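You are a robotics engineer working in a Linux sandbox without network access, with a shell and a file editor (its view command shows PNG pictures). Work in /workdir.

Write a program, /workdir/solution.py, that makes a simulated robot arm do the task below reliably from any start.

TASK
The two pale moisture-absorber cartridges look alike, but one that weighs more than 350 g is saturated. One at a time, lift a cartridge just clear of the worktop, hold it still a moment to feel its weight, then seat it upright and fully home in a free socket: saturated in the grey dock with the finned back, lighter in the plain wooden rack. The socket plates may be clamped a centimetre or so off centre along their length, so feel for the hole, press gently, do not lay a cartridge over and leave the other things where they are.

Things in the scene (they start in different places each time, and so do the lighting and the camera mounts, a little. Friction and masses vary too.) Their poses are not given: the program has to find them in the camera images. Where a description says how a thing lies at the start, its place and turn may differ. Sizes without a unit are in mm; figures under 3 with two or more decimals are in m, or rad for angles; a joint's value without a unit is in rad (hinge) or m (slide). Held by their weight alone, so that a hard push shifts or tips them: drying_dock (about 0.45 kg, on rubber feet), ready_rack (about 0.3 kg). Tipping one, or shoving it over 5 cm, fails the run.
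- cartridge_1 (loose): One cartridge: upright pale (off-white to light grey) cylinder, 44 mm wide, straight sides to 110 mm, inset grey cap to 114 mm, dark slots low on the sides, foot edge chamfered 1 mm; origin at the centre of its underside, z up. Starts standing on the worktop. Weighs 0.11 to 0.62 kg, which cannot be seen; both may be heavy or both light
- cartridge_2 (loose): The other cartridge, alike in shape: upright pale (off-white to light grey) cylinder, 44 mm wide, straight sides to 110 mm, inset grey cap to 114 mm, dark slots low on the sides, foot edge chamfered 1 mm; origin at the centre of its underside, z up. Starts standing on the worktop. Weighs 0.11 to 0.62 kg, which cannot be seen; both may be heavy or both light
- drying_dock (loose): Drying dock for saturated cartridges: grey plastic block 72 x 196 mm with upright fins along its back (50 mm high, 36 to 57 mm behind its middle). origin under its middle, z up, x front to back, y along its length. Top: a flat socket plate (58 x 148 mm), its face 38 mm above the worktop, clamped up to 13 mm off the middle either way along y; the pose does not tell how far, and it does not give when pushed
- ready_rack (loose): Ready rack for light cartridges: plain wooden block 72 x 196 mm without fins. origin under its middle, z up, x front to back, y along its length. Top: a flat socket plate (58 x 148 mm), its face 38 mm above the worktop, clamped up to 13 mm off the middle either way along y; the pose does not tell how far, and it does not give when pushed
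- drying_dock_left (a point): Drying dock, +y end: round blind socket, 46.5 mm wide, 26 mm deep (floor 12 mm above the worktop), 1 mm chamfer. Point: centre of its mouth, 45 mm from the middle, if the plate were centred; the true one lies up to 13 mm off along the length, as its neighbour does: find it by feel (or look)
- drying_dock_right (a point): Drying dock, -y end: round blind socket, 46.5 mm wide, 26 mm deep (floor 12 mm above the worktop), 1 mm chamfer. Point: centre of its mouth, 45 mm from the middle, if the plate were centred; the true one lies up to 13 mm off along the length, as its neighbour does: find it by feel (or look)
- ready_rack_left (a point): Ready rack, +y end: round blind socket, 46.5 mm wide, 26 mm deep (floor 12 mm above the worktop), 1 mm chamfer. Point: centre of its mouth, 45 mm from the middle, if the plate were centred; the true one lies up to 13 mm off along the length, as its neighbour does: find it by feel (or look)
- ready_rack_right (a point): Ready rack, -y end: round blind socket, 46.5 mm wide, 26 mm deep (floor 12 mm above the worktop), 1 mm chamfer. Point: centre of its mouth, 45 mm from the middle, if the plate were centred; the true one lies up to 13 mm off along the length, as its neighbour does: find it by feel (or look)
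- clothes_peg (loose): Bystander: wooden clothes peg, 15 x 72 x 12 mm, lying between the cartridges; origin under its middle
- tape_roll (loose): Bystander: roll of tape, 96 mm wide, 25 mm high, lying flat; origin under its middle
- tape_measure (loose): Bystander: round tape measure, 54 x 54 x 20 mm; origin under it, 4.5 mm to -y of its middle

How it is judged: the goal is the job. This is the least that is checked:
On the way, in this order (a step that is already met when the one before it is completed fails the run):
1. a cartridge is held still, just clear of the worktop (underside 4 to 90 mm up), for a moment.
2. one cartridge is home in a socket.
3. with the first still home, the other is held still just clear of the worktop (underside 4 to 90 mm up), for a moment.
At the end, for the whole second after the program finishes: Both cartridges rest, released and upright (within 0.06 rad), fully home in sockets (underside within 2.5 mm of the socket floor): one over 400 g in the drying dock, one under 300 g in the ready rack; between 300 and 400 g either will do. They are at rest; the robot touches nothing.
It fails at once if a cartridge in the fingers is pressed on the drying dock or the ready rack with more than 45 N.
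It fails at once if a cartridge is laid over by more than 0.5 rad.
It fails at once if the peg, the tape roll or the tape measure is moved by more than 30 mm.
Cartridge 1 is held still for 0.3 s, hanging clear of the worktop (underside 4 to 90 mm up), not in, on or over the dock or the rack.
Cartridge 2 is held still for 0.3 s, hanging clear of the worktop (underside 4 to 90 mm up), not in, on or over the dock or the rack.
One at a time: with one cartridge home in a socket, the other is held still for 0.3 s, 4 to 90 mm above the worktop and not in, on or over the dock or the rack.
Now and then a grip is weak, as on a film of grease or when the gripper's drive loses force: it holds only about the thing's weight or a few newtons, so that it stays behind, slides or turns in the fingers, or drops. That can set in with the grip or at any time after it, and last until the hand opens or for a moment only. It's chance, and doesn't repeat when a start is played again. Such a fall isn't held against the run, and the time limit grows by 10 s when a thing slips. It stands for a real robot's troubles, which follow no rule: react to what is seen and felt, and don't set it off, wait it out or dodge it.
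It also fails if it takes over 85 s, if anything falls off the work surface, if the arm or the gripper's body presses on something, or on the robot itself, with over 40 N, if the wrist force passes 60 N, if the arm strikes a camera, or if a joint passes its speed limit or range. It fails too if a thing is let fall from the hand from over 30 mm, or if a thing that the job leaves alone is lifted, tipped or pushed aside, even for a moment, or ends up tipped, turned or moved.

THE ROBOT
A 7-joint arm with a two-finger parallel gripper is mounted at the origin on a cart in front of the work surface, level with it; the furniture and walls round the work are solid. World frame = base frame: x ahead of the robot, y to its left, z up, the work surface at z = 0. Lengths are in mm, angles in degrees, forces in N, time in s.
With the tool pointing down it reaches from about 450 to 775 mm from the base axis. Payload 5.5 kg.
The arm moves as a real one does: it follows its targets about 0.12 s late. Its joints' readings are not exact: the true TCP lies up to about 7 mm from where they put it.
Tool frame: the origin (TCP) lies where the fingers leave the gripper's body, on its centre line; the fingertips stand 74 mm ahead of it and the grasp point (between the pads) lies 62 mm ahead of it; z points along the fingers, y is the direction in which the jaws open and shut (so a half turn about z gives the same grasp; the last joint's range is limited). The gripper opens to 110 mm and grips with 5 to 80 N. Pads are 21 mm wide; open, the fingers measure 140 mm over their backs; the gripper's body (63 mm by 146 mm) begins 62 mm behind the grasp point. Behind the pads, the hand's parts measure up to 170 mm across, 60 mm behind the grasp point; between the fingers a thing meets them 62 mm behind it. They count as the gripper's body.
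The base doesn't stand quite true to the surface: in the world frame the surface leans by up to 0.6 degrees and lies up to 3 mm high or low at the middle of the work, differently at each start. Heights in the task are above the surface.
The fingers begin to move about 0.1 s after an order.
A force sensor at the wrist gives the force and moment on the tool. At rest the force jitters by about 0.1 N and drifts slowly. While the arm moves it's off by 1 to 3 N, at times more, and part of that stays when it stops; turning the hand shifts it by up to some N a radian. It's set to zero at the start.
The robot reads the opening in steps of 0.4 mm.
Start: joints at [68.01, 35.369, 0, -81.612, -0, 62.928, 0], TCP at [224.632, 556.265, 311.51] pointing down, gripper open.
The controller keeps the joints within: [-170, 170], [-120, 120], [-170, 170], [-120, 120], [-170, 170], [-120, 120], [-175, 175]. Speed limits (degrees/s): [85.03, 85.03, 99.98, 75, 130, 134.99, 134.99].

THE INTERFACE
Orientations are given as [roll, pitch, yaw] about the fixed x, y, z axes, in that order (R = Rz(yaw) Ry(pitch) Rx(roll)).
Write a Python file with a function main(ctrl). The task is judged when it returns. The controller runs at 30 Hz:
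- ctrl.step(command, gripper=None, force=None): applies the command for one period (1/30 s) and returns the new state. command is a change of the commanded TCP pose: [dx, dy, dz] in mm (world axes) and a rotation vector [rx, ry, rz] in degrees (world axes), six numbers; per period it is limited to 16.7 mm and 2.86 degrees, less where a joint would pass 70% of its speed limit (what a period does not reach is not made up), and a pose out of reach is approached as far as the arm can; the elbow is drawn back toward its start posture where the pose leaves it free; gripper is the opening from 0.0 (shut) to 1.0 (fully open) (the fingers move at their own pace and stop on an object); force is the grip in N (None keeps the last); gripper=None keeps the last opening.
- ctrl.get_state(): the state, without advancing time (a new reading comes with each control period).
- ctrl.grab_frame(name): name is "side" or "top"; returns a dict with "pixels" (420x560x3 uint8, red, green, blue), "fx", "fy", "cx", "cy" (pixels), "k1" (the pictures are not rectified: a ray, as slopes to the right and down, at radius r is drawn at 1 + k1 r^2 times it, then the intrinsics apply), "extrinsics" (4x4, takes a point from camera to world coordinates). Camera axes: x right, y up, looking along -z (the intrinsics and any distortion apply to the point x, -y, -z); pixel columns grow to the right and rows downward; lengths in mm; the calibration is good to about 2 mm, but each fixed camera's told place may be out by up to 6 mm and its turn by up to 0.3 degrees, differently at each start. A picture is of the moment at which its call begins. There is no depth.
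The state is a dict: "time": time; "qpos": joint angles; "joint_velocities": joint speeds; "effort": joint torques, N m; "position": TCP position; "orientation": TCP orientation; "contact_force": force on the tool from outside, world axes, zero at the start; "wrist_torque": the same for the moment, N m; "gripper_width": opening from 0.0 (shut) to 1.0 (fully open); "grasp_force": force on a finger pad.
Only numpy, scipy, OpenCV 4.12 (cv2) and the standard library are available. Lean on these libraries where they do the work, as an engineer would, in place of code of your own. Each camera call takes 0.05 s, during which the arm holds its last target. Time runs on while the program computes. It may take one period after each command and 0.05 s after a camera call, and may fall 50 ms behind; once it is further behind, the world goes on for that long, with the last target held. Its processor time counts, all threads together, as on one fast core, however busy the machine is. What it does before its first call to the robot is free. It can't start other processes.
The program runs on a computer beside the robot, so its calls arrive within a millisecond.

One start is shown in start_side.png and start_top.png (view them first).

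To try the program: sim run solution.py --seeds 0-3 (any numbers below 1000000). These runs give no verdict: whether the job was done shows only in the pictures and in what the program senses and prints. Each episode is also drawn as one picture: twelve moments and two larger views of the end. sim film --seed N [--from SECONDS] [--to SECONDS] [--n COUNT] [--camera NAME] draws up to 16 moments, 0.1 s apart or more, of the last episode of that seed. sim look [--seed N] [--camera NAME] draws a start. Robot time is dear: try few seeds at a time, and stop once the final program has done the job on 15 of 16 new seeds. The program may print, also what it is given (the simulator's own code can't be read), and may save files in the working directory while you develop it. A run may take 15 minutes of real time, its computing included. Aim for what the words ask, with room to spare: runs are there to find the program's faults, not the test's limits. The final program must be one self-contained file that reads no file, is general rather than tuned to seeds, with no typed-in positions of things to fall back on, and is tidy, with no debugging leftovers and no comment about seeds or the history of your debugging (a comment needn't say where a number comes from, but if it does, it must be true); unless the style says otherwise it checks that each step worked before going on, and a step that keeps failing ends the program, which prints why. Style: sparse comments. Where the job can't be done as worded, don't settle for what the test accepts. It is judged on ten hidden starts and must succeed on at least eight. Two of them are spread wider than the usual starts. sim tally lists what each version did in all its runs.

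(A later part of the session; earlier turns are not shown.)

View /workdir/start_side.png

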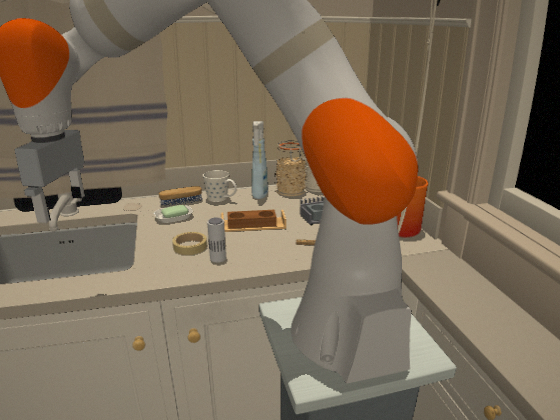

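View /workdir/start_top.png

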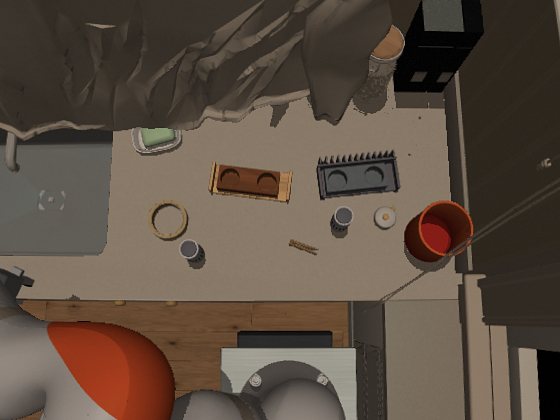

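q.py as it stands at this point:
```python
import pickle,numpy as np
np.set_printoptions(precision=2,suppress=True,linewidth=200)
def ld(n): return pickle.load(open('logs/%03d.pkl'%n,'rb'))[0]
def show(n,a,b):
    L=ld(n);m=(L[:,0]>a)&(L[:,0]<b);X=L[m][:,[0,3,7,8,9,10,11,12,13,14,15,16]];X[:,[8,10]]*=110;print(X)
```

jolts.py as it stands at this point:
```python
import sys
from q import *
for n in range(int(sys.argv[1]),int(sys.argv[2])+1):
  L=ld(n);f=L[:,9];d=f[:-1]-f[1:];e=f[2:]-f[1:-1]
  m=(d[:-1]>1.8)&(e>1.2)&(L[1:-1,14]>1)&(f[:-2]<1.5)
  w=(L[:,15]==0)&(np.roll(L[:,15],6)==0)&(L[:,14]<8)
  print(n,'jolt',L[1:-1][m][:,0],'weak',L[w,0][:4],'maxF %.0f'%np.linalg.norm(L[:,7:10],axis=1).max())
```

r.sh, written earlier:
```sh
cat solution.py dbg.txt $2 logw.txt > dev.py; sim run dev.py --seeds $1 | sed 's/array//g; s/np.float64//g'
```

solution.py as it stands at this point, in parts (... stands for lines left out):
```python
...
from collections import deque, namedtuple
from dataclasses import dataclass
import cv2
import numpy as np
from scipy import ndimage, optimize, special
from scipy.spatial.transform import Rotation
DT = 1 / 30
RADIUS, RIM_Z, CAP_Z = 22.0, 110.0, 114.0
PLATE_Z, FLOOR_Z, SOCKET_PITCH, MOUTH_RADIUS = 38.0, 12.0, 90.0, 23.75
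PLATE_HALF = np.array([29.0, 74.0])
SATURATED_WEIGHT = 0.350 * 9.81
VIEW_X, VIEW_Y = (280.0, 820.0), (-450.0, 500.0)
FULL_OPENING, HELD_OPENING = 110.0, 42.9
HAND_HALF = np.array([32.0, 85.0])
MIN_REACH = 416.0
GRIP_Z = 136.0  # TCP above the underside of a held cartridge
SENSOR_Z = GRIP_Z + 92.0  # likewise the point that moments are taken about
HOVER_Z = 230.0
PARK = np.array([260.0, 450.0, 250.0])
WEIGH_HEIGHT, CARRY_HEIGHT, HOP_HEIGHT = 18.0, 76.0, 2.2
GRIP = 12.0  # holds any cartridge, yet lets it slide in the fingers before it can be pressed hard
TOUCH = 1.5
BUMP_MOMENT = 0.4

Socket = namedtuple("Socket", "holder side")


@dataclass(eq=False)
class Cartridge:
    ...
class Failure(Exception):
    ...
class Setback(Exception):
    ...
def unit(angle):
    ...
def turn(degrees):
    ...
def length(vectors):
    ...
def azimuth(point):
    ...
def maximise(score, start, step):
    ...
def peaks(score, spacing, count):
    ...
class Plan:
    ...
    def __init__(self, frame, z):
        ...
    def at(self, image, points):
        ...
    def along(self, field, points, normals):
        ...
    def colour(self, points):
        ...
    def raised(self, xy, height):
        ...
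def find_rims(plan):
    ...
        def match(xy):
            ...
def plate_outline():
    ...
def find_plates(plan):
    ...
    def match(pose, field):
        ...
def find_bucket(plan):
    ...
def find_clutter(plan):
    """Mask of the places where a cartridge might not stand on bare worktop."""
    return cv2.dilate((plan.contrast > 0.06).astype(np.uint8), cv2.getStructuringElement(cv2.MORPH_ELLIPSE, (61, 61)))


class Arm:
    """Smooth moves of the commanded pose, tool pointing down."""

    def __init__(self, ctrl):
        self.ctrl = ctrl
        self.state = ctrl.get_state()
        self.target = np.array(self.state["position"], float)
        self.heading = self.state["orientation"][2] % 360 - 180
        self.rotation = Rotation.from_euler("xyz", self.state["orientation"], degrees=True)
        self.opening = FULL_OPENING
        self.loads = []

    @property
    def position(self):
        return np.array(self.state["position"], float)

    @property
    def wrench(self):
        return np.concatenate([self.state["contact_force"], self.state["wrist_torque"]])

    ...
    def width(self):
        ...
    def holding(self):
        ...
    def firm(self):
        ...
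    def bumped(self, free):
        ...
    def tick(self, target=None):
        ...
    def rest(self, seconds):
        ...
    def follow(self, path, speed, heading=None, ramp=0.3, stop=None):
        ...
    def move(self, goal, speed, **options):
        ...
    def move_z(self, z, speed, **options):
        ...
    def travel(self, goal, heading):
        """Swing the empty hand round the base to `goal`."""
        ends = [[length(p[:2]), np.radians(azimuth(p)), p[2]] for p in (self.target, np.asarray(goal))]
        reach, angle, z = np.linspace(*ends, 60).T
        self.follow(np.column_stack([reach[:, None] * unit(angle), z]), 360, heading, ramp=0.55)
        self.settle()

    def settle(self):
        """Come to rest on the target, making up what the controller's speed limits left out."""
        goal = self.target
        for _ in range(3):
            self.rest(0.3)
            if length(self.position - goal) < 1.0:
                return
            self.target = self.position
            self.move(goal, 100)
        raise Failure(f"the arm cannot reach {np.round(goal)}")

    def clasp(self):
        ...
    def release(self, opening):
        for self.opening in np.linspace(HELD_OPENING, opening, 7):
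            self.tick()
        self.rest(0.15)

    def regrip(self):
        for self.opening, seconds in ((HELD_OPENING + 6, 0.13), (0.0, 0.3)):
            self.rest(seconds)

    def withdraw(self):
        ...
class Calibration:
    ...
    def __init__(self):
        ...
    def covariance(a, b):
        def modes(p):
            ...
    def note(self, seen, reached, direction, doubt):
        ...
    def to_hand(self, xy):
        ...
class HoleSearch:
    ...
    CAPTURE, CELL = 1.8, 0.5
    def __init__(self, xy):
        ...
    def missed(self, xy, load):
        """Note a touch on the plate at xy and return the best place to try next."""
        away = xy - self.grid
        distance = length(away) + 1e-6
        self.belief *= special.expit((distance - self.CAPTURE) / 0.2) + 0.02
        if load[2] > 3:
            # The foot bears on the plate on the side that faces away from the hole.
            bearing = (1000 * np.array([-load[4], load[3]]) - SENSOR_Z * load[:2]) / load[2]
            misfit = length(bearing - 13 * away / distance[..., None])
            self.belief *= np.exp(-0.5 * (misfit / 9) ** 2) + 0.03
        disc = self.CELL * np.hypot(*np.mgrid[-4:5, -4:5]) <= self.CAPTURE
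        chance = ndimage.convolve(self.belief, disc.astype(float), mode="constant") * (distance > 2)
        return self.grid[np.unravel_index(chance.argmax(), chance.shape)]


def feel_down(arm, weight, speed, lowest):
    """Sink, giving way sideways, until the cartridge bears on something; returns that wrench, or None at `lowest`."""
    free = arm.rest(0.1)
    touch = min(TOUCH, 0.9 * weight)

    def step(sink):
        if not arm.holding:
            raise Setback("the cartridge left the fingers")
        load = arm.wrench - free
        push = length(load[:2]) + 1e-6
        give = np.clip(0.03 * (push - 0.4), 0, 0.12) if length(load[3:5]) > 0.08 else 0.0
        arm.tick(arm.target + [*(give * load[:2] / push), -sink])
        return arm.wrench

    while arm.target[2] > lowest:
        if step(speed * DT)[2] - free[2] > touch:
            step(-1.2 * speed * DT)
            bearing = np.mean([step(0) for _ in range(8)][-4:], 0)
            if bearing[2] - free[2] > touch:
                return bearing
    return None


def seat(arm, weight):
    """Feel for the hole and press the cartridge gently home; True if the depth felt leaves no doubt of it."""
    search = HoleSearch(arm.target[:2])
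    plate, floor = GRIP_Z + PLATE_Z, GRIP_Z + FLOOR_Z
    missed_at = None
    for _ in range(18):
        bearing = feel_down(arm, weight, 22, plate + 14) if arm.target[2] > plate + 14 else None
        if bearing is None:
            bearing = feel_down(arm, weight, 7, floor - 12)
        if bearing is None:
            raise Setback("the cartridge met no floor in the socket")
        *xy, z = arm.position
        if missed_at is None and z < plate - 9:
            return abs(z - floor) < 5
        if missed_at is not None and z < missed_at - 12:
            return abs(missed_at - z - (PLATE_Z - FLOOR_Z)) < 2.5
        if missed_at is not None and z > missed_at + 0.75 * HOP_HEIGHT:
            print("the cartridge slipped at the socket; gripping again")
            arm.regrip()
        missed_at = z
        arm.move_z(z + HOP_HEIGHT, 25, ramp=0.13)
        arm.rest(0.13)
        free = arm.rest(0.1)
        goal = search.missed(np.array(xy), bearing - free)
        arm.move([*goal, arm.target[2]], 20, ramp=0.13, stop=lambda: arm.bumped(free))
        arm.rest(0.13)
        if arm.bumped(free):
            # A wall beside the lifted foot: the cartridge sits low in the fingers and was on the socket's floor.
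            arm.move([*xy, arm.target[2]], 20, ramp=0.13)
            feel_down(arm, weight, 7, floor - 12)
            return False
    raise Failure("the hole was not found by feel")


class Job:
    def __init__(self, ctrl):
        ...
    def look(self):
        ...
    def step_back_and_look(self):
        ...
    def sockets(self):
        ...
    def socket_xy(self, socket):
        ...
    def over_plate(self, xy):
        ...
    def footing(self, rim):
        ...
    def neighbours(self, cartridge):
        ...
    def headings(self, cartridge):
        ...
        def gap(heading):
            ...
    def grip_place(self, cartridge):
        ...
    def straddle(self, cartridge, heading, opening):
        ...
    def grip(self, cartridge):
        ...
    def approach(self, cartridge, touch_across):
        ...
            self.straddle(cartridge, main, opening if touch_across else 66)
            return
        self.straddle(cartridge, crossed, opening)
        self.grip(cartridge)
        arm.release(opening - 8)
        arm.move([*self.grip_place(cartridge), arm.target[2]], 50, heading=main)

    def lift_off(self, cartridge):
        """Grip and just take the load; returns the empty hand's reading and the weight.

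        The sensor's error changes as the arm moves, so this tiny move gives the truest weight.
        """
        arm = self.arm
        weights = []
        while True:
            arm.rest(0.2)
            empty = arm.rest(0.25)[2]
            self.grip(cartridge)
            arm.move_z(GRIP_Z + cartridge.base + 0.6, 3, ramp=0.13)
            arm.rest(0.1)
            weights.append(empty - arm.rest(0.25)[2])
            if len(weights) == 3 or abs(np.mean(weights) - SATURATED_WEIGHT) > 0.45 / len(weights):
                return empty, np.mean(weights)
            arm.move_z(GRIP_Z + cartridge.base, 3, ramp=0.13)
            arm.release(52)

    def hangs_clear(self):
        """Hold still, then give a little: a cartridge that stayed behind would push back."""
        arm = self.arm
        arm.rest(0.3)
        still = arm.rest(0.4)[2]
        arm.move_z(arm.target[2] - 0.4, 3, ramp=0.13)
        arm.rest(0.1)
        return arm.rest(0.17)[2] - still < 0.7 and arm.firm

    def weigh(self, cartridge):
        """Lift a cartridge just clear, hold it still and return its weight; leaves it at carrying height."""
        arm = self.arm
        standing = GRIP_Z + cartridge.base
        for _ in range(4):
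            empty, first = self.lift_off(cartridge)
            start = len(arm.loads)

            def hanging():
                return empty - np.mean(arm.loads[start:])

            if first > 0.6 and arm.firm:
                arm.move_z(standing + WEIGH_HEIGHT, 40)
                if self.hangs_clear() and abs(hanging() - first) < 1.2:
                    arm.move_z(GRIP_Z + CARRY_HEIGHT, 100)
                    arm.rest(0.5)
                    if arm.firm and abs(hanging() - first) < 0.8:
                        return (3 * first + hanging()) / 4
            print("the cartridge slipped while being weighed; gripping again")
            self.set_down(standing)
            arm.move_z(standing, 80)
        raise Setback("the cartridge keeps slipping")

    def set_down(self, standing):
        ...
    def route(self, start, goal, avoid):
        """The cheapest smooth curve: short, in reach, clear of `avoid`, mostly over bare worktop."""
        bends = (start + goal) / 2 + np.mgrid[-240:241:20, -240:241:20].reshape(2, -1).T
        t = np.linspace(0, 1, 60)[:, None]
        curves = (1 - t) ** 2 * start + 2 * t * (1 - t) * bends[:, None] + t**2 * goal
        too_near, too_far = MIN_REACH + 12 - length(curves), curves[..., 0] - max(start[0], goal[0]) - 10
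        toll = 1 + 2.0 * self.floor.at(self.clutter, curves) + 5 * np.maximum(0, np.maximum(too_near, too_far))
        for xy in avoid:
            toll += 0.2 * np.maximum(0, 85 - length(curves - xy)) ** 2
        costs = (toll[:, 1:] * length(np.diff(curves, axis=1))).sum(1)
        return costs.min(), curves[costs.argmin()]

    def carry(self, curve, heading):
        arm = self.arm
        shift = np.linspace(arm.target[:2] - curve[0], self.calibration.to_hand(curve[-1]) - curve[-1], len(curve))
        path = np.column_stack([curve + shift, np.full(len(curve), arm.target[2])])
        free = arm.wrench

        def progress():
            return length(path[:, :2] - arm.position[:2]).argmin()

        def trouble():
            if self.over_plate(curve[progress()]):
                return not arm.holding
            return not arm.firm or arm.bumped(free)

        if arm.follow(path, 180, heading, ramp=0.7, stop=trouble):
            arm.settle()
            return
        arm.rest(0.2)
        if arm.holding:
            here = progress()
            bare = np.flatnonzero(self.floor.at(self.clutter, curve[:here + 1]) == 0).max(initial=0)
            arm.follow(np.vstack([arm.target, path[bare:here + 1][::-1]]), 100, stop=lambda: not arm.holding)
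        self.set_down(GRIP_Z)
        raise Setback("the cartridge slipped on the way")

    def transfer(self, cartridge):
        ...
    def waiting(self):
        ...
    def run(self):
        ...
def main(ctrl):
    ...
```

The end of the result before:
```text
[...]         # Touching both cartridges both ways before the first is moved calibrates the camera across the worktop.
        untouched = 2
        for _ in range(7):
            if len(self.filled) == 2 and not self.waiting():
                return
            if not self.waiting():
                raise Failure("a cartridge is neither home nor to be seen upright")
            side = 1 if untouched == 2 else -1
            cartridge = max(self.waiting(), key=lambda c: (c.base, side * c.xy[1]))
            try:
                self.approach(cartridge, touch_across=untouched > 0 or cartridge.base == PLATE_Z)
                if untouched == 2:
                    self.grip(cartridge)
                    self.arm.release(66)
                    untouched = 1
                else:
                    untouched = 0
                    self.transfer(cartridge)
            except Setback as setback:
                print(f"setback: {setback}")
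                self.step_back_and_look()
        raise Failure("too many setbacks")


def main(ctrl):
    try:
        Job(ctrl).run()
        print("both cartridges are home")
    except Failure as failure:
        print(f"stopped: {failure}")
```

```bash
cd /workdir; python3 - <<'E'
s=open('solution.py').read()
def rep(a,b):
    global s
    assert s.count(a)==1,a
    s=s.replace(a,b)
rep('''        self.follow(np.column_stack([reach[:, None] * unit(angle), z]), 360, heading, ramp=0.55)
''','''        path = np.column_stack([reach[:, None] * unit(angle), z])
        radial_share = np.ptp(reach) / (length(path[-1] - path[0]) + 1)
        self.follow(path, 370 - 140 * radial_share**2, heading, ramp=0.55)
''')
rep('''            self.target = self.position
''','''            self.target, self.rotation = self.position, self.attitude
''')
rep('''        self.target = np.array(self.state["position"], float)
        self.heading = self.state["orientation"][2] % 360 - 180
        self.rotation = Rotation.from_euler("xyz", self.state["orientation"], degrees=True)
''','''        self.target, self.rotation = self.position, self.attitude
        self.heading = self.state["orientation"][2] % 360 - 180
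''')
rep('''    @property
    def wrench''','''    @property
    def attitude(self):
        return Rotation.from_euler("xyz", self.state["orientation"], degrees=True)

    @property
    def wrench''')
rep('''        for self.opening in np.linspace(HELD_OPENING, opening, 7):
            self.tick()
''','''        for step in np.linspace(HELD_OPENING, opening, 7):
            self.opening = step
            self.tick()
''')
rep('''        for self.opening, seconds in ((HELD_OPENING + 6, 0.13), (0.0, 0.3)):
            self.rest(seconds)
''','''        self.opening = HELD_OPENING + 6
        self.rest(0.13)
        self.opening = 0.0
        self.rest(0.3)
''')
rep("0.9 * weight","1.1 * weight")
rep('''    missed_at = None
''','''    face, last_touch = None, np.inf
''')
a=s.index("        if missed_at is None and z");b=s.index("        arm.move([*goal, arm.target[2]]")
s=s[:a]+'''        if face is None and z < plate - 9:
            return abs(z - floor) < 5
        if face is not None and z < face - 12:
            return abs(face - z - (PLATE_Z - FLOOR_Z)) < 2.5
        if z > last_touch + 0.75 * HOP_HEIGHT:
            print("the cartridge slipped at the socket; gripping again")
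            arm.regrip()
        last_touch = z
        arm.move_z(z + HOP_HEIGHT, 25, ramp=0.13)
        arm.rest(0.13)
        free = arm.rest(0.1)
        if bearing[2] - free[2] > FIRM_TOUCH:
            face = z
        goal = search.missed(np.array(xy), bearing - free)
'''+s[b:]
rep("TOUCH = 1.5","TOUCH, FIRM_TOUCH = 1.5, 3.0")
rep("if load[2] > 3:","if load[2] > FIRM_TOUCH:")
rep('''            start = len(arm.loads)

            def hanging():
                return empty - np.mean(arm.loads[start:])

            if first''','''            arm.loads.clear()
            if first''')
rep('''abs(hanging() - first) < 1.2''','''abs(empty - np.mean(arm.loads) - first) < 1.2''')
rep('''                    if arm.firm and abs(hanging() - first) < 0.8:
                        return (3 * first + hanging()) / 4
''','''                    hanging = empty - np.mean(arm.loads)
                    if arm.firm and abs(hanging - first) < 0.8:
                        return (3 * first + hanging) / 4
''')
open('solution.py','w').write(s)
E
cat > f_aim.txt <<'E'
_s2 = seat; _k=[0]
def seat(arm, w):
    a = arm.target[0]*7.3+_k[0]*2; _k[0]+=1; d = 7*unit(a); print('INJECT aim', d)
    arm.move(arm.target+[*d,0], 30); return _s2(arm, w)
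E
cat > f_sag.txt <<'E'
_w2 = Job.weigh; _k=[0]
def _w(s, c):
    r=_w2(s,c); a=s.arm; sag=(27,15,0,0)[_k[0]]; _k[0]+=1
    if sag:
        print('INJECT sag',sag); a.move_z(GRIP_Z+.5,90); a.release(50); a.move_z(GRIP_Z+sag,90); a.rest(.15); a.clasp(); a.move_z(GRIP_Z+CARRY_HEIGHT,90); a.rest(.3)
    return r
Job.weigh=_w
E
cat > f_drop.txt <<'E'
_t=Arm.tick; _c=Job.carry; _k=[0]; _plan={}
def _carry(s,curve,h):
    _k[0]+=1
    if _k[0]==1: _plan['at']=s.arm.state['time']+0.9
    r=_c(s,curve,h)
    if _k[0]==3: _plan['at']=s.arm.state['time']+1.5
    return r
def _tick(s,target=None):
    t=s.state['time']; o=s.opening
    if _plan.get('at',1e9)<t<_plan.get('at',1e9)+.2 and o==0:
        s.opening=46; print('INJECT drop %.2f'%t)
    _t(s,target); s.opening=o
Job.carry=_carry; Arm.tick=_tick
E
(bash r.sh 30-32 f_aim.txt; bash r.sh 33-35 f_sag.txt; bash r.sh 36-39 f_drop.txt) | grep -v "t0.[67] look" | awk '!/INJECT drop/||!p{print} {p=/INJECT drop/}'
```

```text
seed 30: ran (63.14 s, 1.18 s of it while the program computed)
  peaks (forces smoothed over 0.04 s; joint_speed as a share of its limit): {'wrist_N': 12.21, 'joint_speed': 0.53}
  printed:
      t16.6 liftoff 1.90
    cartridge weighs 197 g: to the rack
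      t22.1 carried [ 656.2 -140.2] off [9.  7.3]
    INJECT aim [ 5.3 -4.6]
       miss [-0.1  0. ] [-1.9  0.7  9.4] bearing [ 11.5 -15.6] next [-1.5  2.5]
       miss [-1.7  2.6] [-1.5  0.4  9. ] bearing [  1.6 -16.4] next [-2.   5.5]
       miss [-2.2  5.5] [-1.7  0.4  9.1] bearing [4.2 8.7] next [-4.5  4. ]
      t34.5 seated z 14.0 moved [-4.6  4. ] True
      t40.7 liftoff 5.60
    cartridge weighs 575 g: to the dock
      t46.1 carried [504.8 178.7] off [6.5 8.9]
    INJECT aim [-3.9  5.8]
       miss [ 0.1 -0.2] [-0.5 -1.1 13. ] bearing [-2.5 12.6] next [ 0.5 -2.5]
       miss [ 0.7 -2.6] [ 0.4 -1.   9.8] bearing [-10.4  17.3] next [ 2. -5.]
       miss [ 2.1 -5. ] [0.6 0.1 5.6] bearing [-17.6 -12.8] next [ 4.  -3.5]
      t58.5 seated z 13.8 moved [ 3.7 -3.5] True
      t61.8 look [(([503.5, 181. ]), 12.0, ('dock', ([-1.2,  2.3]))), (([ 655.7, -141.5]), 12.0, ('rack', ([-0.5, -1.2])))]
    both cartridges are home
    log /workdir/logs/033.pkl
seed 31: ran (62.39 s, 1.19 s of it while the program computed)
  peaks (forces smoothed over 0.04 s; joint_speed as a share of its limit): {'wrist_N': 13.96, 'joint_speed': 0.55}
  printed:
      t16.5 liftoff 5.45
    cartridge weighs 554 g: to the dock
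      t21.5 carried [ 513.2 -113.2] off [-4.   2.7]
    INJECT aim [-3.3 -6.1]
       miss [0.1 0.1] [ 0.2  0.4 11.7] bearing [-10.6  -1.8] next [2.5 0.5]
       miss [2.5 0.5] [-0.4  1.  10.8] bearing [ -4.7 -15.9] next [3. 3.]
       miss [3.  3.2] [-0.6  0.9 11.9] bearing [ -2.1 -24.3] next [3.5 6. ]
      t33.9 seated z 13.4 moved [3.4 6. ] True
      t39.2 liftoff 5.30
    cartridge weighs 549 g: to the dock
      t44.4 carried [514.6 -23.3] off [-4.8  2.7]
    INJECT aim [-6.7 -2.1]
       miss [0.1 0.1] [ 0.5  0.5 10. ] bearing [-12.7 -10.3] next [2. 2.]
       miss [2.1 2. ] [0.4 0.1 8.6] bearing [-0.6 -6. ] next [2.  4.5]
       miss [2.1 4.4] [ 0.4 -0.8  9.5] bearing [-8.2 11. ] next [5.  2.5]
      t57.2 seated z 11.3 moved [4.9 2.6] True
      t61.1 look [(([ 511.6, -114.3]), 12.0, ('dock', ([-1.6, -1. ]))), (([511.9, -23.2]), 12.0, ('dock', ([-2.7,  0. ])))]
    both cartridges are home
    log /workdir/logs/031.pkl
seed 32: ran (59.19 s, 1.19 s of it while the program computed)
  peaks (forces smoothed over 0.04 s; joint_speed as a share of its limit): {'wrist_N': 16.52, 'joint_speed': 0.52}
  printed:
      t17.1 liftoff 4.06
    cartridge weighs 419 g: to the dock
      t22.0 carried [ 634.9 -215.9] off [ 1.7 -4.6]
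    INJECT aim [-3.5 -6.1]
       miss [0.1 0.1] [-0.3  0.4  9.5] bearing [-11.4 -14.3] next [2. 2.]
       miss [2.1 2.1] [-0.2  0.6  7.4] bearing [ -6.5 -13.2] next [3.5 4.5]
      t32.6 seated z 15.3 moved [3.4 4.5] True
      t38.5 liftoff 2.52
    cartridge weighs 261 g: to the rack
      t43.5 carried [484.2 218.9] off [-0.2 -5.4]
    INJECT aim [-3.5 -6. ]
       miss [0.2 0. ] [-0.1 -0.5 11.7] bearing [ -8.3 -13. ] next [1.5 2.5]
       miss [1.7 2.6] [-0.  -0.5 11.8] bearing [ -9.6 -14.7] next [3.5 5. ]
      t54.6 seated z 12.1 moved [3.5 4.7] True
      t57.9 look [(([ 634. , -217.6]), 12.0, ('dock', ([-0.9, -1.6]))), (([485.5, 217.7]), 12.0, ('rack', ([ 1.3, -1.2])))]
    both cartridges are home
    log /workdir/logs/032.pkl
seed 30 drawn, picture: /workdir/pics/film_58_30.png
seed 31 drawn, picture: /workdir/pics/film_58_31.png
seed 32 drawn, picture: /workdir/pics/film_58_32.png
3 run
seed 33: ran (94.58 s, 1.73 s of it while the program computed)
  peaks (forces smoothed over 0.04 s; joint_speed as a share of its limit): {'wrist_N': 22.76, 'joint_speed': 0.6}
  printed:
      t21.5 liftoff 3.26
    INJECT sag 27
    cartridge weighs 330 g: to the rack
    setback: the cartridge slipped on the way
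      t32.7 look [(([503.2, 142.1]), 0.0, None), (([427.6, -94.4]), 0.0, None)]
      t38.0 liftoff 2.43
    the cartridge slipped while being weighed; gripping again
      t48.6 liftoff 3.09
    INJECT sag 15
    cartridge weighs 314 g: to the rack
      t58.2 carried [644.4  84.4] off [0.1 4.5]
       miss [0.2 0. ] [ 0.6 -0.5  5.8] bearing [-21.6   6.5] next [ 3. -1.]
       miss [ 3.1 -0.9] [-1.1  0.6  8.9] bearing [  5.2 -21.6] next [2.5 1.5]
      t66.8 seated z 25.2 moved [2.6 1.3] True
      t76.5 liftoff 3.34
    cartridge weighs 346 g: to the rack
      t81.7 carried [643.  174.4] off [0.7 5.3]
      t89.5 seated z 10.9 moved [ 0.2 -0.1] True
      t93.3 look [(([646.7,  84.3]), 12.0, ('rack', ([ 2.3, -0.1]))), (([642.7, 174.2]), 12.0, ('rack', ([-0.3, -0.2])))]
    both cartridges are home
    log /workdir/logs/036.pkl
seed 34: ran (60.15 s, 1.77 s of it while the program computed)
  peaks (forces smoothed over 0.04 s; joint_speed as a share of its limit): {'wrist_N': 14.95, 'joint_speed': 0.49}
  printed:
      t16.2 liftoff 1.46
    INJECT sag 27
    cartridge weighs 163 g: to the rack
      t25.2 carried [ 564.1 -138.4] off [ 6.4 10.6]
       miss [0.3 0. ] [-1.3 -0.2 14.2] bearing [-5.1 11.7] next [ 1.  -2.5]
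      t30.7 seated z 41.2 moved [ 0.3 -0.1] False
      t34.9 look [(([ 562.8, -138.7]), 12.0, ('rack', ([-1.3, -0.3]))), (([437.4, 242.9]), 0.0, None)]
      t39.3 liftoff 5.74
    INJECT sag 15
    cartridge weighs 594 g: to the dock
      t48.4 carried [593.  177.3] off [ 3.2 11.6]
       miss [ 0.2 -0. ] [-0.4 -1.   9.3] bearing [-10.1   7.6] next [ 2.5 -1.5]
      t55.3 seated z 31.0 moved [ 0.2 -0.2] False
      t58.9 look [(([591.7, 176.2]), 12.0, ('dock', ([-1.4, -1.1]))), (([ 562.8, -138.7]), 12.0, ('rack', ([-1.2, -0.3])))]
    both cartridges are home
    log /workdir/logs/035.pkl
seed 35: ran (55.19 s, 1.19 s of it while the program computed)
  peaks (forces smoothed over 0.04 s; joint_speed as a share of its limit): {'wrist_N': 14.47, 'joint_speed': 0.54}
  printed:
      t17.0 liftoff 4.51
    INJECT sag 27
    cartridge weighs 466 g: to the dock
      t26.2 carried [ 570.5 -215.3] off [3.7 4.6]
       miss [ 0.7 -0.1] [ 1.9  0.1 18.7] bearing [-10.1  11.9] next [ 2.  -2.5]
      t31.2 seated z 38.9 moved [ 1.7 -2.4] True
      t36.7 liftoff 1.60
    INJECT sag 15
    cartridge weighs 162 g: to the rack
      t45.5 carried [509.1 221.7] off [0.8 5. ]
      t50.6 seated z 27.5 moved [ 0.  -0.2] False
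      t53.9 look [(([ 570.5, -217.3]), 12.0, ('dock', ([-0., -2.]))), (([509.6, 221.7]), 12.0, ('rack', ([ 0.4, -0. ])))]
    both cartridges are home
    log /workdir/logs/034.pkl
seed 33 drawn, picture: /workdir/pics/film_61_33.png
seed 34 drawn, picture: /workdir/pics/film_61_34.png
seed 35 drawn, picture: /workdir/pics/film_61_35.png
3 run
seed 36: ran (63.97 s, 1.78 s of it while the program computed)
  peaks (forces smoothed over 0.04 s; joint_speed as a share of its limit): {'wrist_N': 9.28, 'joint_speed': 0.55}
  printed:
      t17.0 liftoff 5.61
    cartridge weighs 577 g: to the dock
    INJECT drop 21.29
    setback: the cartridge slipped on the way
      t25.6 look [(([533.4, 142.7]), 0.0, None), (([536.1, -99.4]), 0.0, None)]
      t31.0 liftoff 5.57
    cartridge weighs 579 g: to the dock
      t36.3 carried [623.8  53.2] off [4.7 8.1]
       miss [-0. -0.] [0.5 0.  3.9] bearing [-23.6 -10.5] next [2.5 1. ]
      t45.3 seated z 11.6 moved [2.3 0.9] True
      t50.4 liftoff 4.87
    cartridge weighs 502 g: to the dock
      t55.2 carried [627.2 143.1] off [4.8 8.5]
    INJECT drop 56.72
       miss [-0. -0.] [-0.5  0.1  5.1] bearing [10.2 10. ] next [-2. -2.]
      t59.0 seated z 49.4 moved [-0.1 -0.2] False
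      t62.7 look [(([625.5,  53.9]), 12.0, ('dock', ([1.7, 0.7]))), (([629.4, 142.5]), 12.0, ('dock', ([ 2.2, -0.6])))]
    both cartridges are home
    log /workdir/logs/039.pkl
seed 37: ran (49.58 s, 1.22 s of it while the program computed)
  peaks (forces smoothed over 0.04 s; joint_speed as a share of its limit): {'wrist_N': 12.72, 'joint_speed': 0.53}
  printed:
      t21.5 liftoff 3.51
    cartridge weighs 363 g: to the dock
    INJECT drop 25.74
    setback: the cartridge slipped on the way
      t30.2 look [(([518.8, 108.7]), 0.0, None)]
      t35.1 liftoff 2.57
    cartridge weighs 260 g: to the rack
      t40.1 carried [648.4 121. ] off [-3.8  3. ]
      t47.9 seated z 11.7 moved [-0.1  0.3] True
    stopped: a cartridge is neither home nor to be seen upright
    log /workdir/logs/038.pkl
seed 38: ran (48.25 s, 1.22 s of it while the program computed)
  peaks (forces smoothed over 0.04 s; joint_speed as a share of its limit): {'wrist_N': 8.66, 'joint_speed': 0.53}
  printed:
      t21.5 liftoff 3.60
    cartridge weighs 375 g: to the dock
    INJECT drop 25.73
    setback: the cartridge slipped on the way
      t29.6 look [(([545.1, 163.4]), 0.0, None)]
      t34.5 liftoff 5.21
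    cartridge weighs 534 g: to the dock
      t39.4 carried [649.9 187.6] off [-3.9  1.3]
      t46.6 seated z 13.0 moved [-0.2 -0. ] True
    stopped: a cartridge is neither home nor to be seen upright
    log /workdir/logs/037.pkl
seed 39: ran (67.18 s, 1.82 s of it while the program computed)
  peaks (forces smoothed over 0.04 s; joint_speed as a share of its limit): {'wrist_N': 11.47, 'joint_speed': 0.53}
  printed:
      t17.2 liftoff 2.04
    cartridge weighs 206 g: to the rack
    INJECT drop 21.47
    setback: the cartridge slipped on the way
      t25.6 look [(([484.9,  50.7]), 0.0, None), (([448.5, -70.4]), 0.0, None)]
      t30.9 liftoff 1.51
    cartridge weighs 162 g: to the rack
      t37.0 carried [505.3 226.3] off [-1.5  7.4]
      t44.0 seated z 14.8 moved [ 0.1 -0.2] True
      t49.2 liftoff 5.36
    cartridge weighs 551 g: to the dock
      t54.7 carried [ 599.4 -129.4] off [1.4 7.8]
    INJECT drop 56.25
       miss [ 0.1 -0. ] [ 1.  -0.   5.6] bearing [-19.   12.4] next [ 2.5 -1.5]
       miss [ 2.6 -1.6] [-0.8 -0.4 10.5] bearing [5.4 3.4] next [ 0.5 -3. ]
       miss [ 0.6 -3.1] [ 0.5 -0.9  8.7] bearing [-13.2  19.3] next [ 2.5 -5. ]
      t61.6 seated z 49.4 moved [ 0.7 -3.2] False
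      t65.9 look [(([ 598.9, -132.3]), 12.0, ('dock', ([-0.5, -2.8]))), (([506.7, 225.7]), 12.0, ('rack', ([ 1.4, -0.7])))]
    both cartridges are home
    log /workdir/logs/040.pkl
seed 36 drawn, picture: /workdir/pics/film_65_36.png
seed 37 drawn, picture: /workdir/pics/film_65_37.png
seed 38 drawn, picture: /workdir/pics/film_65_38.png
seed 39 drawn, picture: /workdir/pics/film_65_39.png
4 run
```

```bash
cd /workdir; sim film --seed 37 --from 25.6 --to 27 --n 12 --camera side; python3 -c "
from q import *
import cv2
show(40,15.4,17.4);show(40,29.4,31)
ims=[]
for n in (38,37,36):
  F=pickle.load(open('logs/%03d.pkl'%n,'rb'))[1]
  ims.append(np.hstack([cv2.resize(f[2]['pixels'][90:300,120:470,::-1],None,fx=2.4,fy=2.4,interpolation=cv2.INTER_CUBIC) for f in F[:2]]))
cv2.imwrite('a.png',np.vstack(ims))
" | awk '{print $1,$2,$3,$4,$5,$6,$7,$8,$9,$10,$11,$12}' | awk 'NR%2'
```

View /workdir/a.png

```text
picture: /workdir/pics/part_2_37.png
[[ 15.43 135.95 0.12 0.11 -0.05 -0. -0.01 -0.01 68.19 0. 68.
[ 15.5 135.97 0.16 0.33 0.18 -0. -0.02 -0.01 68.19 0. 68.
[ 15.57 136. -0.02 0.33 -0.06 0. -0.01 -0.01 68.19 0. 68.
[ 15.63 135.97 0.07 0.25 -0.02 -0. -0.02 -0.01 68.19 0. 68.
[ 15.7 135.99 -0. 0.24 0.04 -0. -0.02 -0. 68.19 0. 68.
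[ 15.77 135.98 -0.08 0.17 -0.1 -0. -0.02 -0.01 68.19 0. 68.
[ 15.83 136. 0.01 0.23 -0.04 -0.01 -0.02 -0. 68.19 0. 66.33
[ 15.9 135.96 -0.05 0.37 0.02 -0.01 -0.02 0. 68.19 0. 63.
[ 15.97 135.96 -0.08 0.2 0.01 -0. -0.01 -0.01 65.88 0. 59.67
[ 16.03 136. -0.01 0.38 0.09 -0. -0.01 -0. 62.8 0. 56.33
[ 16.1 135.98 -0.06 0.26 0.06 0. -0.01 -0.01 59.71 0. 53.
[ 16.17 136. -0.11 0.29 0.03 -0. -0.02 -0.01 56.25 0. 49.67
[ 16.23 135.99 0. 0.24 0.04 -0.01 -0.01 -0. 52.78 0. 46.33
[ 16.3 136.01 0.02 0.26 0.07 0. -0.01 -0.01 49.7 0. 43.
[ 16.37 136. -0.06 0.3 -0.01 -0. -0.02 -0. 46.23 0. 0.
[ 16.43 136.02 0.07 -0.34 0.6 -0.11 -0.03 -0.01 43.15 0.44 0.
[ 16.5 136.01 -0.19 0.06 0.57 -0.06 -0.01 -0.01 42.76 12. 0.
[ 16.57 136.03 -0.04 0.06 0.81 -0.06 -0.01 -0.01 42.76 12. 0.
[ 16.63 136.03 -0.17 -0.04 0.38 -0.06 -0.01 -0.01 42.76 12. 0.
[ 16.7 136.07 0.1 0.27 -1.59 -0. -0.04 -0.01 42.76 12. 0.
[ 16.77 136.19 -0.05 0.43 -1.87 0. -0.02 -0. 42.76 12. 0.
[ 16.83 136.36 0.13 0.21 -1.98 0.01 -0.02 -0. 42.76 12. 0.
[ 16.9 136.49 0.06 0.28 -2. 0. -0.02 -0. 42.76 12. 0.
[ 16.97 136.52 0.17 0.28 -1.95 0.01 -0.03 -0. 42.76 12. 0.
[ 17.03 136.53 0.2 0.16 -2.03 0.01 -0.03 -0.01 42.76 12. 0.
[ 17.1 136.55 0.26 0.31 -2.13 0. -0.02 -0.01 42.76 12. 0.
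[ 17.17 136.52 0.26 0.17 -2.13 0. -0.03 -0. 42.76 12. 0.
[ 17.23 136.54 0.18 0.21 -2.02 0.01 -0.03 -0.01 42.76 12. 0.
[ 17.3 136.57 0.19 0.22 -2.12 0. -0.02 -0.01 42.76 12. 0.
[ 17.37 136.76 -0. 0.53 -2.36 0.01 -0.02 -0.01 42.76 12. 0.
[ 29.45 135.99 0.13 0.14 0.14 -0. -0.01 0. 65.88 0. 66.
[ 29.52 135.98 0.08 0.05 0.14 -0. -0.01 -0. 65.88 0. 64.33
[ 29.58 135.98 0.09 0.23 0.18 -0. -0.02 0.01 65.88 0. 61.
[ 29.65 135.98 0.17 0.16 0.2 -0.01 -0. 0. 63.95 0. 57.67
[ 29.72 135.97 0.15 0.12 0.24 -0. -0.01 -0. 60.87 0. 54.33
[ 29.78 135.98 0.04 0.16 0.26 -0. -0.01 -0.01 57.79 0. 51.
[ 29.85 135.97 0.02 0.17 0.12 -0.01 -0.01 -0. 54.32 0. 47.67
[ 29.92 135.98 0.03 0.11 0.1 -0. -0.01 0. 50.85 0. 44.33
[ 29.98 135.97 0.19 0.09 0.12 -0.01 -0.01 0. 47.77 0. 41.
[ 30.05 135.98 0.08 0.24 0.19 -0. -0.01 0. 44.3 0. 0.
[ 30.12 136. 0.15 -0.25 0.74 -0.07 -0.02 -0. 42.76 12. 0.
[ 30.18 135.98 0.04 -0.24 0.62 -0.08 -0.02 0. 42.76 12. 0.
[ 30.25 136. 0.15 -0.2 0.48 -0.07 -0.02 -0.01 42.76 12. 0.
[ 30.32 136.02 0.04 -0.1 -0.85 -0.06 -0.03 -0. 42.76 12. 0.
[ 30.38 136.08 0.13 0.13 -1.49 0.01 -0.01 0. 42.76 12. 0.
[ 30.45 136.27 0.15 0.31 -1.4 -0. -0.01 0.01 42.76 12. 0.
[ 30.52 136.41 0.2 0.15 -1.4 0. -0.01 -0. 42.76 12. 0.
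[ 30.58 136.52 0.29 0.19 -1.36 0. -0.01 0. 42.76 12. 0.
[ 30.65 136.53 0.32 0.25 -1.38 -0.01 -0.01 -0.01 42.76 12. 0.
[ 30.72 136.54 0.23 0.37 -1.35 0. -0. -0. 42.76 12. 0.
[ 30.78 136.54 0.31 0.28 -1.33 0. -0.01 -0. 42.76 12. 0.
[ 30.85 136.55 0.38 0.32 -1.31 0. -0.01 0. 42.76 12. 0.
[ 30.92 136.56 0.33 0.37 -1.41 0. -0.01 0. 42.76 12. 0.
[ 30.98 136.62 0.35 0.22 -1.61 0.01 -0.02 0. 42.76 12. 0.
```

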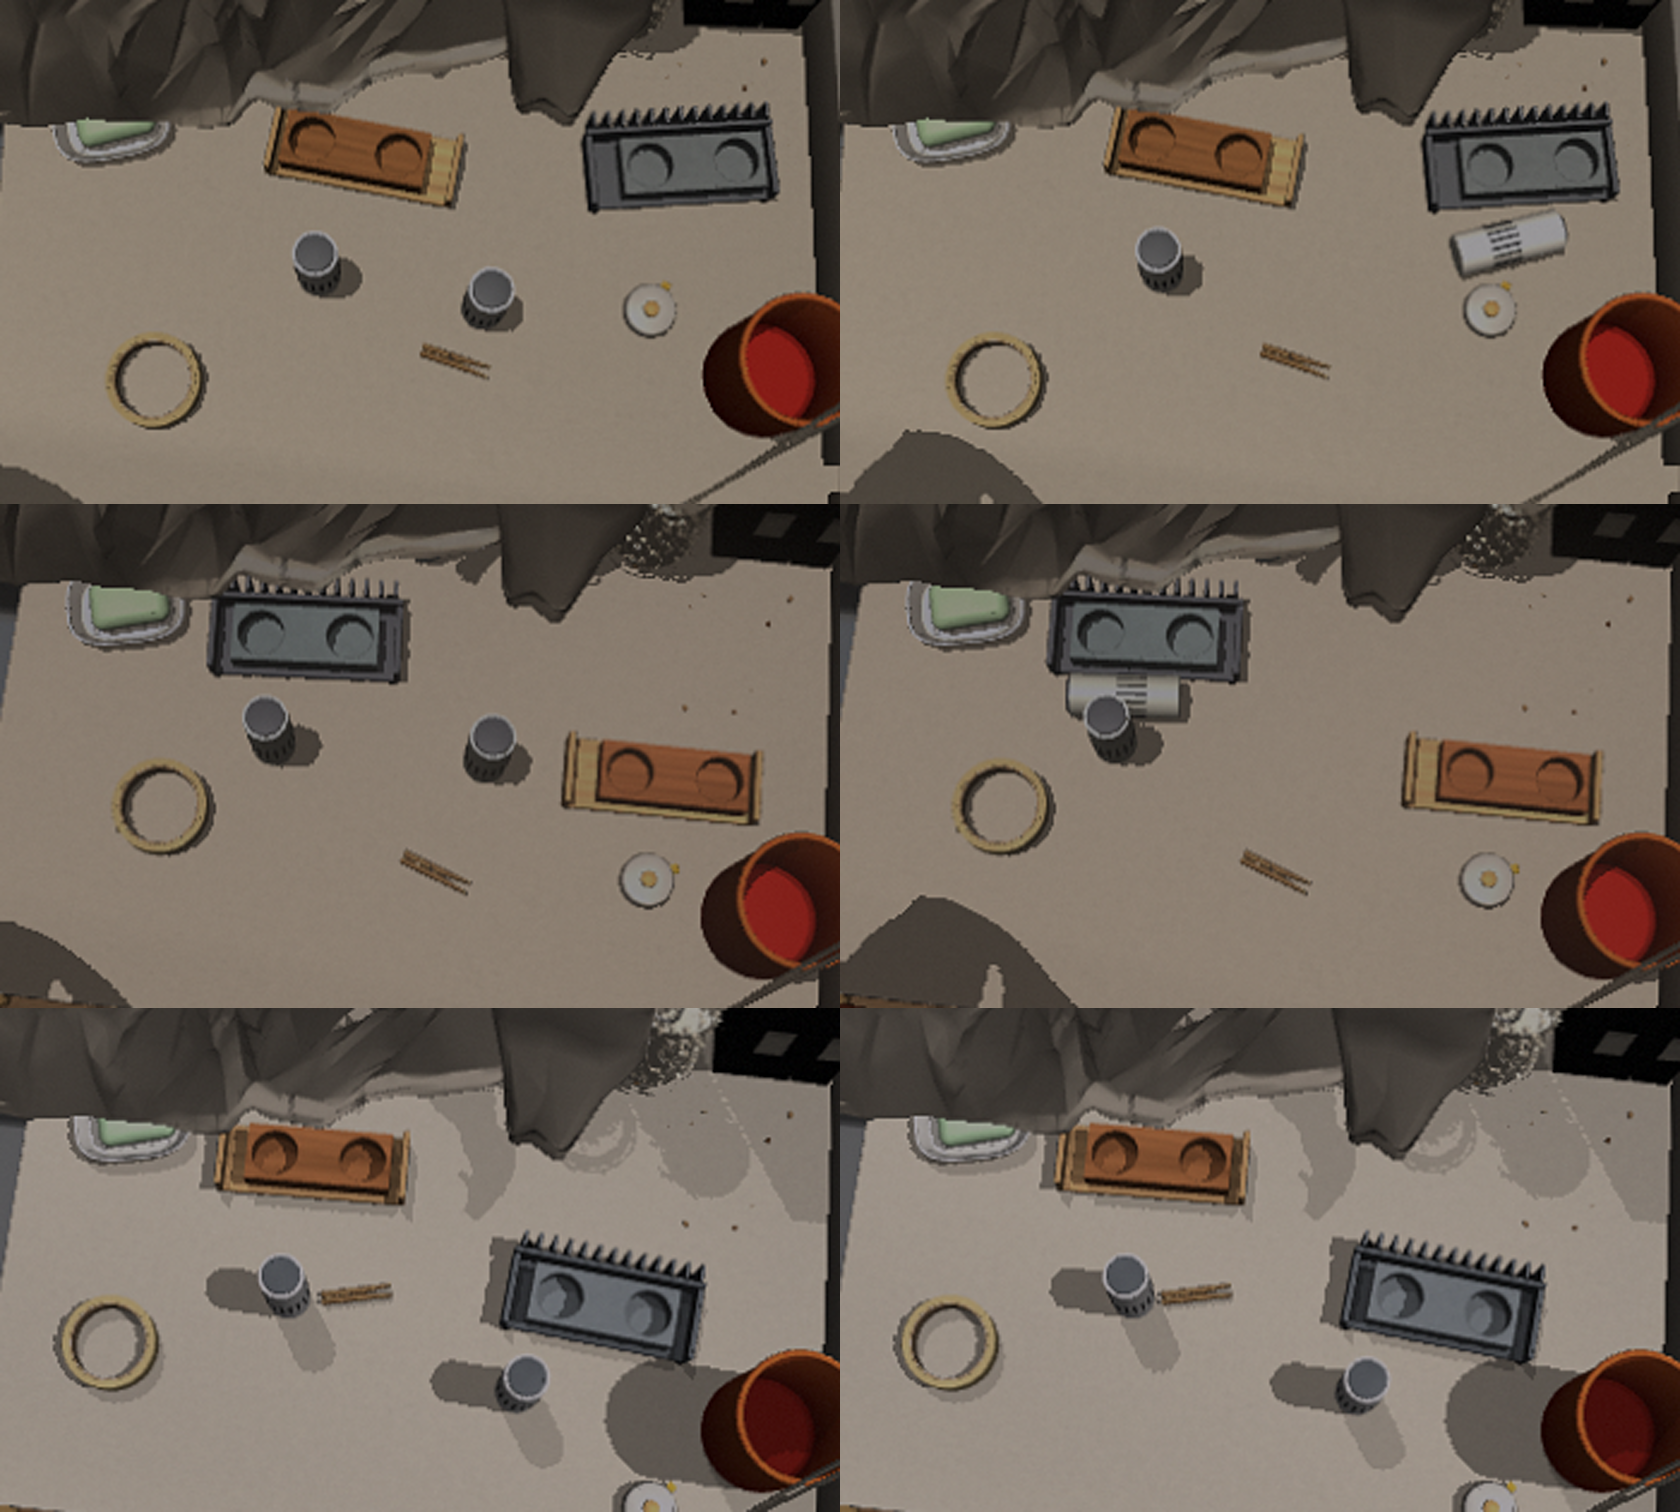

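```bash
cd /workdir; python3 - <<'E'
s=open('solution.py').read()
def rep(a,b):
    global s
    assert s.count(a)==1,a
    s=s.replace(a,b)
a=s.index('    def lift_off(self');b=s.index('    def hangs_clear(self')
s=s[:a]+'''    def lift_off(self, cartridge):
        """Grip and just take the load; returns the empty hand's reading and the weight."""
        arm = self.arm
        standing = GRIP_Z + cartridge.base
        arm.rest(0.2)
        empty = arm.rest(0.25)[2]
        self.grip(cartridge)
        arm.move_z(standing + 0.6, 3, ramp=0.13)
        arm.rest(0.1)
        loaded = arm.rest(0.3)[2]
        if abs(empty - loaded - SATURATED_WEIGHT) < 0.7:
            # Any move shifts the sensor's error, so settle a close call by letting go with the arm at rest.
            arm.release(52)
            empty = arm.rest(0.3)[2]
            self.grip(cartridge)
        return empty, empty - loaded

'''+s[b:]
rep("return (3 * first + hanging) / 4","return np.average([first, hanging], weights=[6, 1])")
rep("1 + 2.0 * self.floor","1 + 4.0 * self.floor")
rep("arm.follow(path, 180,","arm.follow(path, 150,")
rep('''        standing = GRIP_Z + cartridge.base
        arm.rest(0.2)
''','''        arm.rest(0.2)
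''')
rep("arm.move_z(standing + 0.6,","arm.move_z(GRIP_Z + cartridge.base + 0.6,")
open('solution.py','w').write(s)
E
bash r.sh 100-107 | grep -v "t0.[67] look"; python3 jolts.py 41 48
```

```text
seed 100: ran (57.49 s, 1.19 s of it while the program computed)
  peaks (forces smoothed over 0.04 s; joint_speed as a share of its limit): {'wrist_N': 8.33, 'joint_speed': 0.58}
  printed:
      t17.1 liftoff 5.94
    cartridge weighs 605 g: to the dock
      t23.8 carried [628.6  88.4] off [ 2.8 14.1]
       miss [-0.1  0. ] [0.3 0.  3.9] bearing [-21.7 -23.5] next [2. 2.]
      t32.7 seated z 11.7 moved [1.9 1.8] True
      t39.3 liftoff 3.45
    cartridge weighs 357 g: to the dock
      t45.1 carried [644.7 177. ] off [ 3.2 15.7]
      t52.5 seated z 12.0 moved [-0.2 -0.1] True
      t56.2 look [(([629.5,  89.8]), 12.0, ('dock', ([0.9, 1.4]))), (([644. , 177.6]), 12.0, ('dock', ([-0.7,  0.6])))]
    both cartridges are home
    log /workdir/logs/043.pkl
seed 101: ran (56.33 s, 1.23 s of it while the program computed)
  peaks (forces smoothed over 0.04 s; joint_speed as a share of its limit): {'wrist_N': 13.31, 'joint_speed': 0.53}
  printed:
      t18.1 liftoff 2.82
    cartridge weighs 295 g: to the rack
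      t23.2 carried [614.4   6.5] off [1.8 5.2]
      t30.5 seated z 13.0 moved [-0.1 -0.1] True
      t37.0 liftoff 3.67
    cartridge weighs 378 g: to the dock
      t43.6 carried [ 540.6 -198.7] off [3.  4.4]
      t50.5 seated z 15.1 moved [-0.2  0.2] True
      t55.0 look [(([ 539.3, -198. ]), 12.0, ('dock', ([-1.2,  0.7]))), (([614.5,   6.1]), 12.0, ('rack', ([ 0. , -0.4])))]
    both cartridges are home
    log /workdir/logs/042.pkl
seed 102: ran (53.11 s, 1.24 s of it while the program computed)
  peaks (forces smoothed over 0.04 s; joint_speed as a share of its limit): {'wrist_N': 7.79, 'joint_speed': 0.55}
  printed:
      t17.0 liftoff 4.68
    cartridge weighs 480 g: to the dock
      t23.0 carried [612.7  55.4] off [-5.1  1.7]
      t30.1 seated z 13.6 moved [ 0.  -0.1] True
      t35.4 liftoff 5.68
    cartridge weighs 577 g: to the dock
      t40.7 carried [619.9 145.1] off [-5.9  1.7]
      t48.1 seated z 11.4 moved [-0.2 -0.2] True
      t51.8 look [(([619.1, 144.6]), 12.0, ('dock', ([-0.8, -0.5]))), (([612.4,  54.3]), 12.0, ('dock', ([-0.3, -1.1])))]
    both cartridges are home
    log /workdir/logs/041.pkl
seed 103: ran (69.36 s, 1.26 s of it while the program computed)
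  peaks (forces smoothed over 0.04 s; joint_speed as a share of its limit): {'wrist_N': 13.85, 'joint_speed': 0.63}
  printed:
      t0.8 look [(([430.7, -25.5]), 0.0, None), (([487.7,  75.8]), 0.0, None)]
      t17.1 liftoff 0.70
    the cartridge slipped while being weighed; gripping again
      t23.6 liftoff 2.25
    the cartridge slipped while being weighed; gripping again
      t30.1 liftoff 2.00
    cartridge weighs 205 g: to the rack
      t36.0 carried [668.5  18.5] off [ 1.8 -5.6]
      t43.2 seated z 13.5 moved [-0.  -0.1] True
      t48.6 liftoff 4.38
    cartridge weighs 448 g: to the dock
      t54.7 carried [ 529.2 -183.4] off [ 2.2 -7.5]
       miss [0.2 0. ] [0.7 0.4 7.7] bearing [-17.2   6.7] next [ 2.5 -1. ]
      t63.6 seated z 12.2 moved [ 2.2 -0.8] True
      t68.1 look [(([ 528.8, -184.4]), 12.0, ('dock', ([-0.4, -0.9]))), (([668. ,  17.4]), 12.0, ('rack', ([-0.4, -1.1])))]
    both cartridges are home
    log /workdir/logs/044.pkl
seed 104: ran (55.45 s, 1.12 s of it while the program computed)
  peaks (forces smoothed over 0.04 s; joint_speed as a share of its limit): {'wrist_N': 11.52, 'joint_speed': 0.53}
  printed:
      t18.2 liftoff 3.85
    cartridge weighs 396 g: to the dock
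      t24.2 carried [548.4 100.1] off [7.7 4. ]
      t31.4 seated z 13.9 moved [ 0.  -0.3] True
      t37.8 liftoff 3.86
    cartridge weighs 392 g: to the dock
      t43.4 carried [561.7 189.1] off [7.  4.2]
      t50.6 seated z 12.8 moved [ 0.  -0.2] True
      t54.1 look [(([561. , 187.7]), 12.0, ('dock', ([-0.7, -1.3]))), (([548.1,  99. ]), 12.0, ('dock', ([-0.3, -1.1])))]
    both cartridges are home
    log /workdir/logs/045.pkl
seed 105: ran (58.52 s, 1.15 s of it while the program computed)
  peaks (forces smoothed over 0.04 s; joint_speed as a share of its limit): {'wrist_N': 12.82, 'joint_speed': 0.54}
  printed:
      t17.4 liftoff 4.04
    cartridge weighs 413 g: to the dock
      t22.6 carried [ 593. -172.] off [-1.6 -3. ]
       miss [0.2 0.1] [0.3 0.1 6. ] bearing [-7.5 13.3] next [ 1.5 -2.5]
       miss [ 1.4 -2.3] [0.5 1.5 1.6] bearing [-31.2 -37.6] next [-1. -3.]
       miss [-0.8 -2.9] [0.3 0.4 9.9] bearing [-12.3  -6.8] next [ 3.5 -0.5]
      t34.7 seated z 12.5 moved [ 3.5 -0.5] True
      t40.6 liftoff 2.12
    cartridge weighs 218 g: to the rack
      t46.1 carried [593.9 161.1] off [-4.5 -2.2]
      t53.6 seated z 11.3 moved [-0.2 -0.2] True
      t57.2 look [(([ 594.6, -172.6]), 12.0, ('dock', ([ 1.5, -0.6]))), (([595. , 160.8]), 12.0, ('rack', ([ 1.1, -0.3])))]
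    both cartridges are home
    log /workdir/logs/047.pkl
seed 106: ran (53.15 s, 1.22 s of it while the program computed)
  peaks (forces smoothed over 0.04 s; joint_speed as a share of its limit): {'wrist_N': 12.19, 'joint_speed': 0.54}
  printed:
      t16.8 liftoff 4.42
    cartridge weighs 451 g: to the dock
      t22.4 carried [ 592.8 -148.5] off [5.6 8.4]
      t29.6 seated z 13.4 moved [-0.1  0. ] True
      t35.7 liftoff 1.18
    cartridge weighs 127 g: to the rack
      t41.4 carried [540.4 277.8] off [ 1.  10.1]
      t48.5 seated z 13.5 moved [-0.  -0.2] True
      t51.9 look [(([ 591.3, -149.4]), 12.0, ('dock', ([-1.5, -0.9]))), (([540.3, 277.3]), 12.0, ('rack', ([-0.1, -0.5])))]
    both cartridges are home
    log /workdir/logs/046.pkl
seed 107: ran (59.96 s, 1.19 s of it while the program computed)
  peaks (forces smoothed over 0.04 s; joint_speed as a share of its limit): {'wrist_N': 13.98, 'joint_speed': 0.53}
  printed:
      t17.3 liftoff 1.97
    the cartridge slipped while being weighed; gripping again
      t23.8 liftoff 2.65
    cartridge weighs 279 g: to the rack
      t29.0 carried [ 515.4 -165.6] off [2.5 8.9]
      t36.4 seated z 11.8 moved [-0.2  0.1] True
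      t41.5 liftoff 5.53
    cartridge weighs 567 g: to the dock
      t47.2 carried [599.9  92.4] off [0.7 9.6]
      t54.9 seated z 11.7 moved [-0.1  0.4] True
      t58.7 look [(([599.4,  91.6]), 12.0, ('dock', ([-0.5, -0.8]))), (([ 514.9, -165. ]), 12.0, ('rack', ([-0.4,  0.6])))]
    both cartridges are home
    log /workdir/logs/048.pkl
seed 100 drawn, picture: /workdir/pics/film_73_100.png
seed 101 drawn, picture: /workdir/pics/film_73_101.png
seed 102 drawn, picture: /workdir/pics/film_73_102.png
seed 103 drawn, picture: /workdir/pics/film_73_103.png
seed 104 drawn, picture: /workdir/pics/film_73_104.png
seed 105 drawn, picture: /workdir/pics/film_73_105.png
seed 106 drawn, picture: /workdir/pics/film_73_106.png
seed 107 drawn, picture: /workdir/pics/film_73_107.png
8 run
41 jolt [] weak [] maxF 8
42 jolt [] weak [] maxF 14
43 jolt [] weak [] maxF 10
44 jolt [] weak [] maxF 15
45 jolt [] weak [] maxF 12
46 jolt [] weak [] maxF 14
47 jolt [] weak [] maxF 14
48 jolt [] weak [] maxF 15
```

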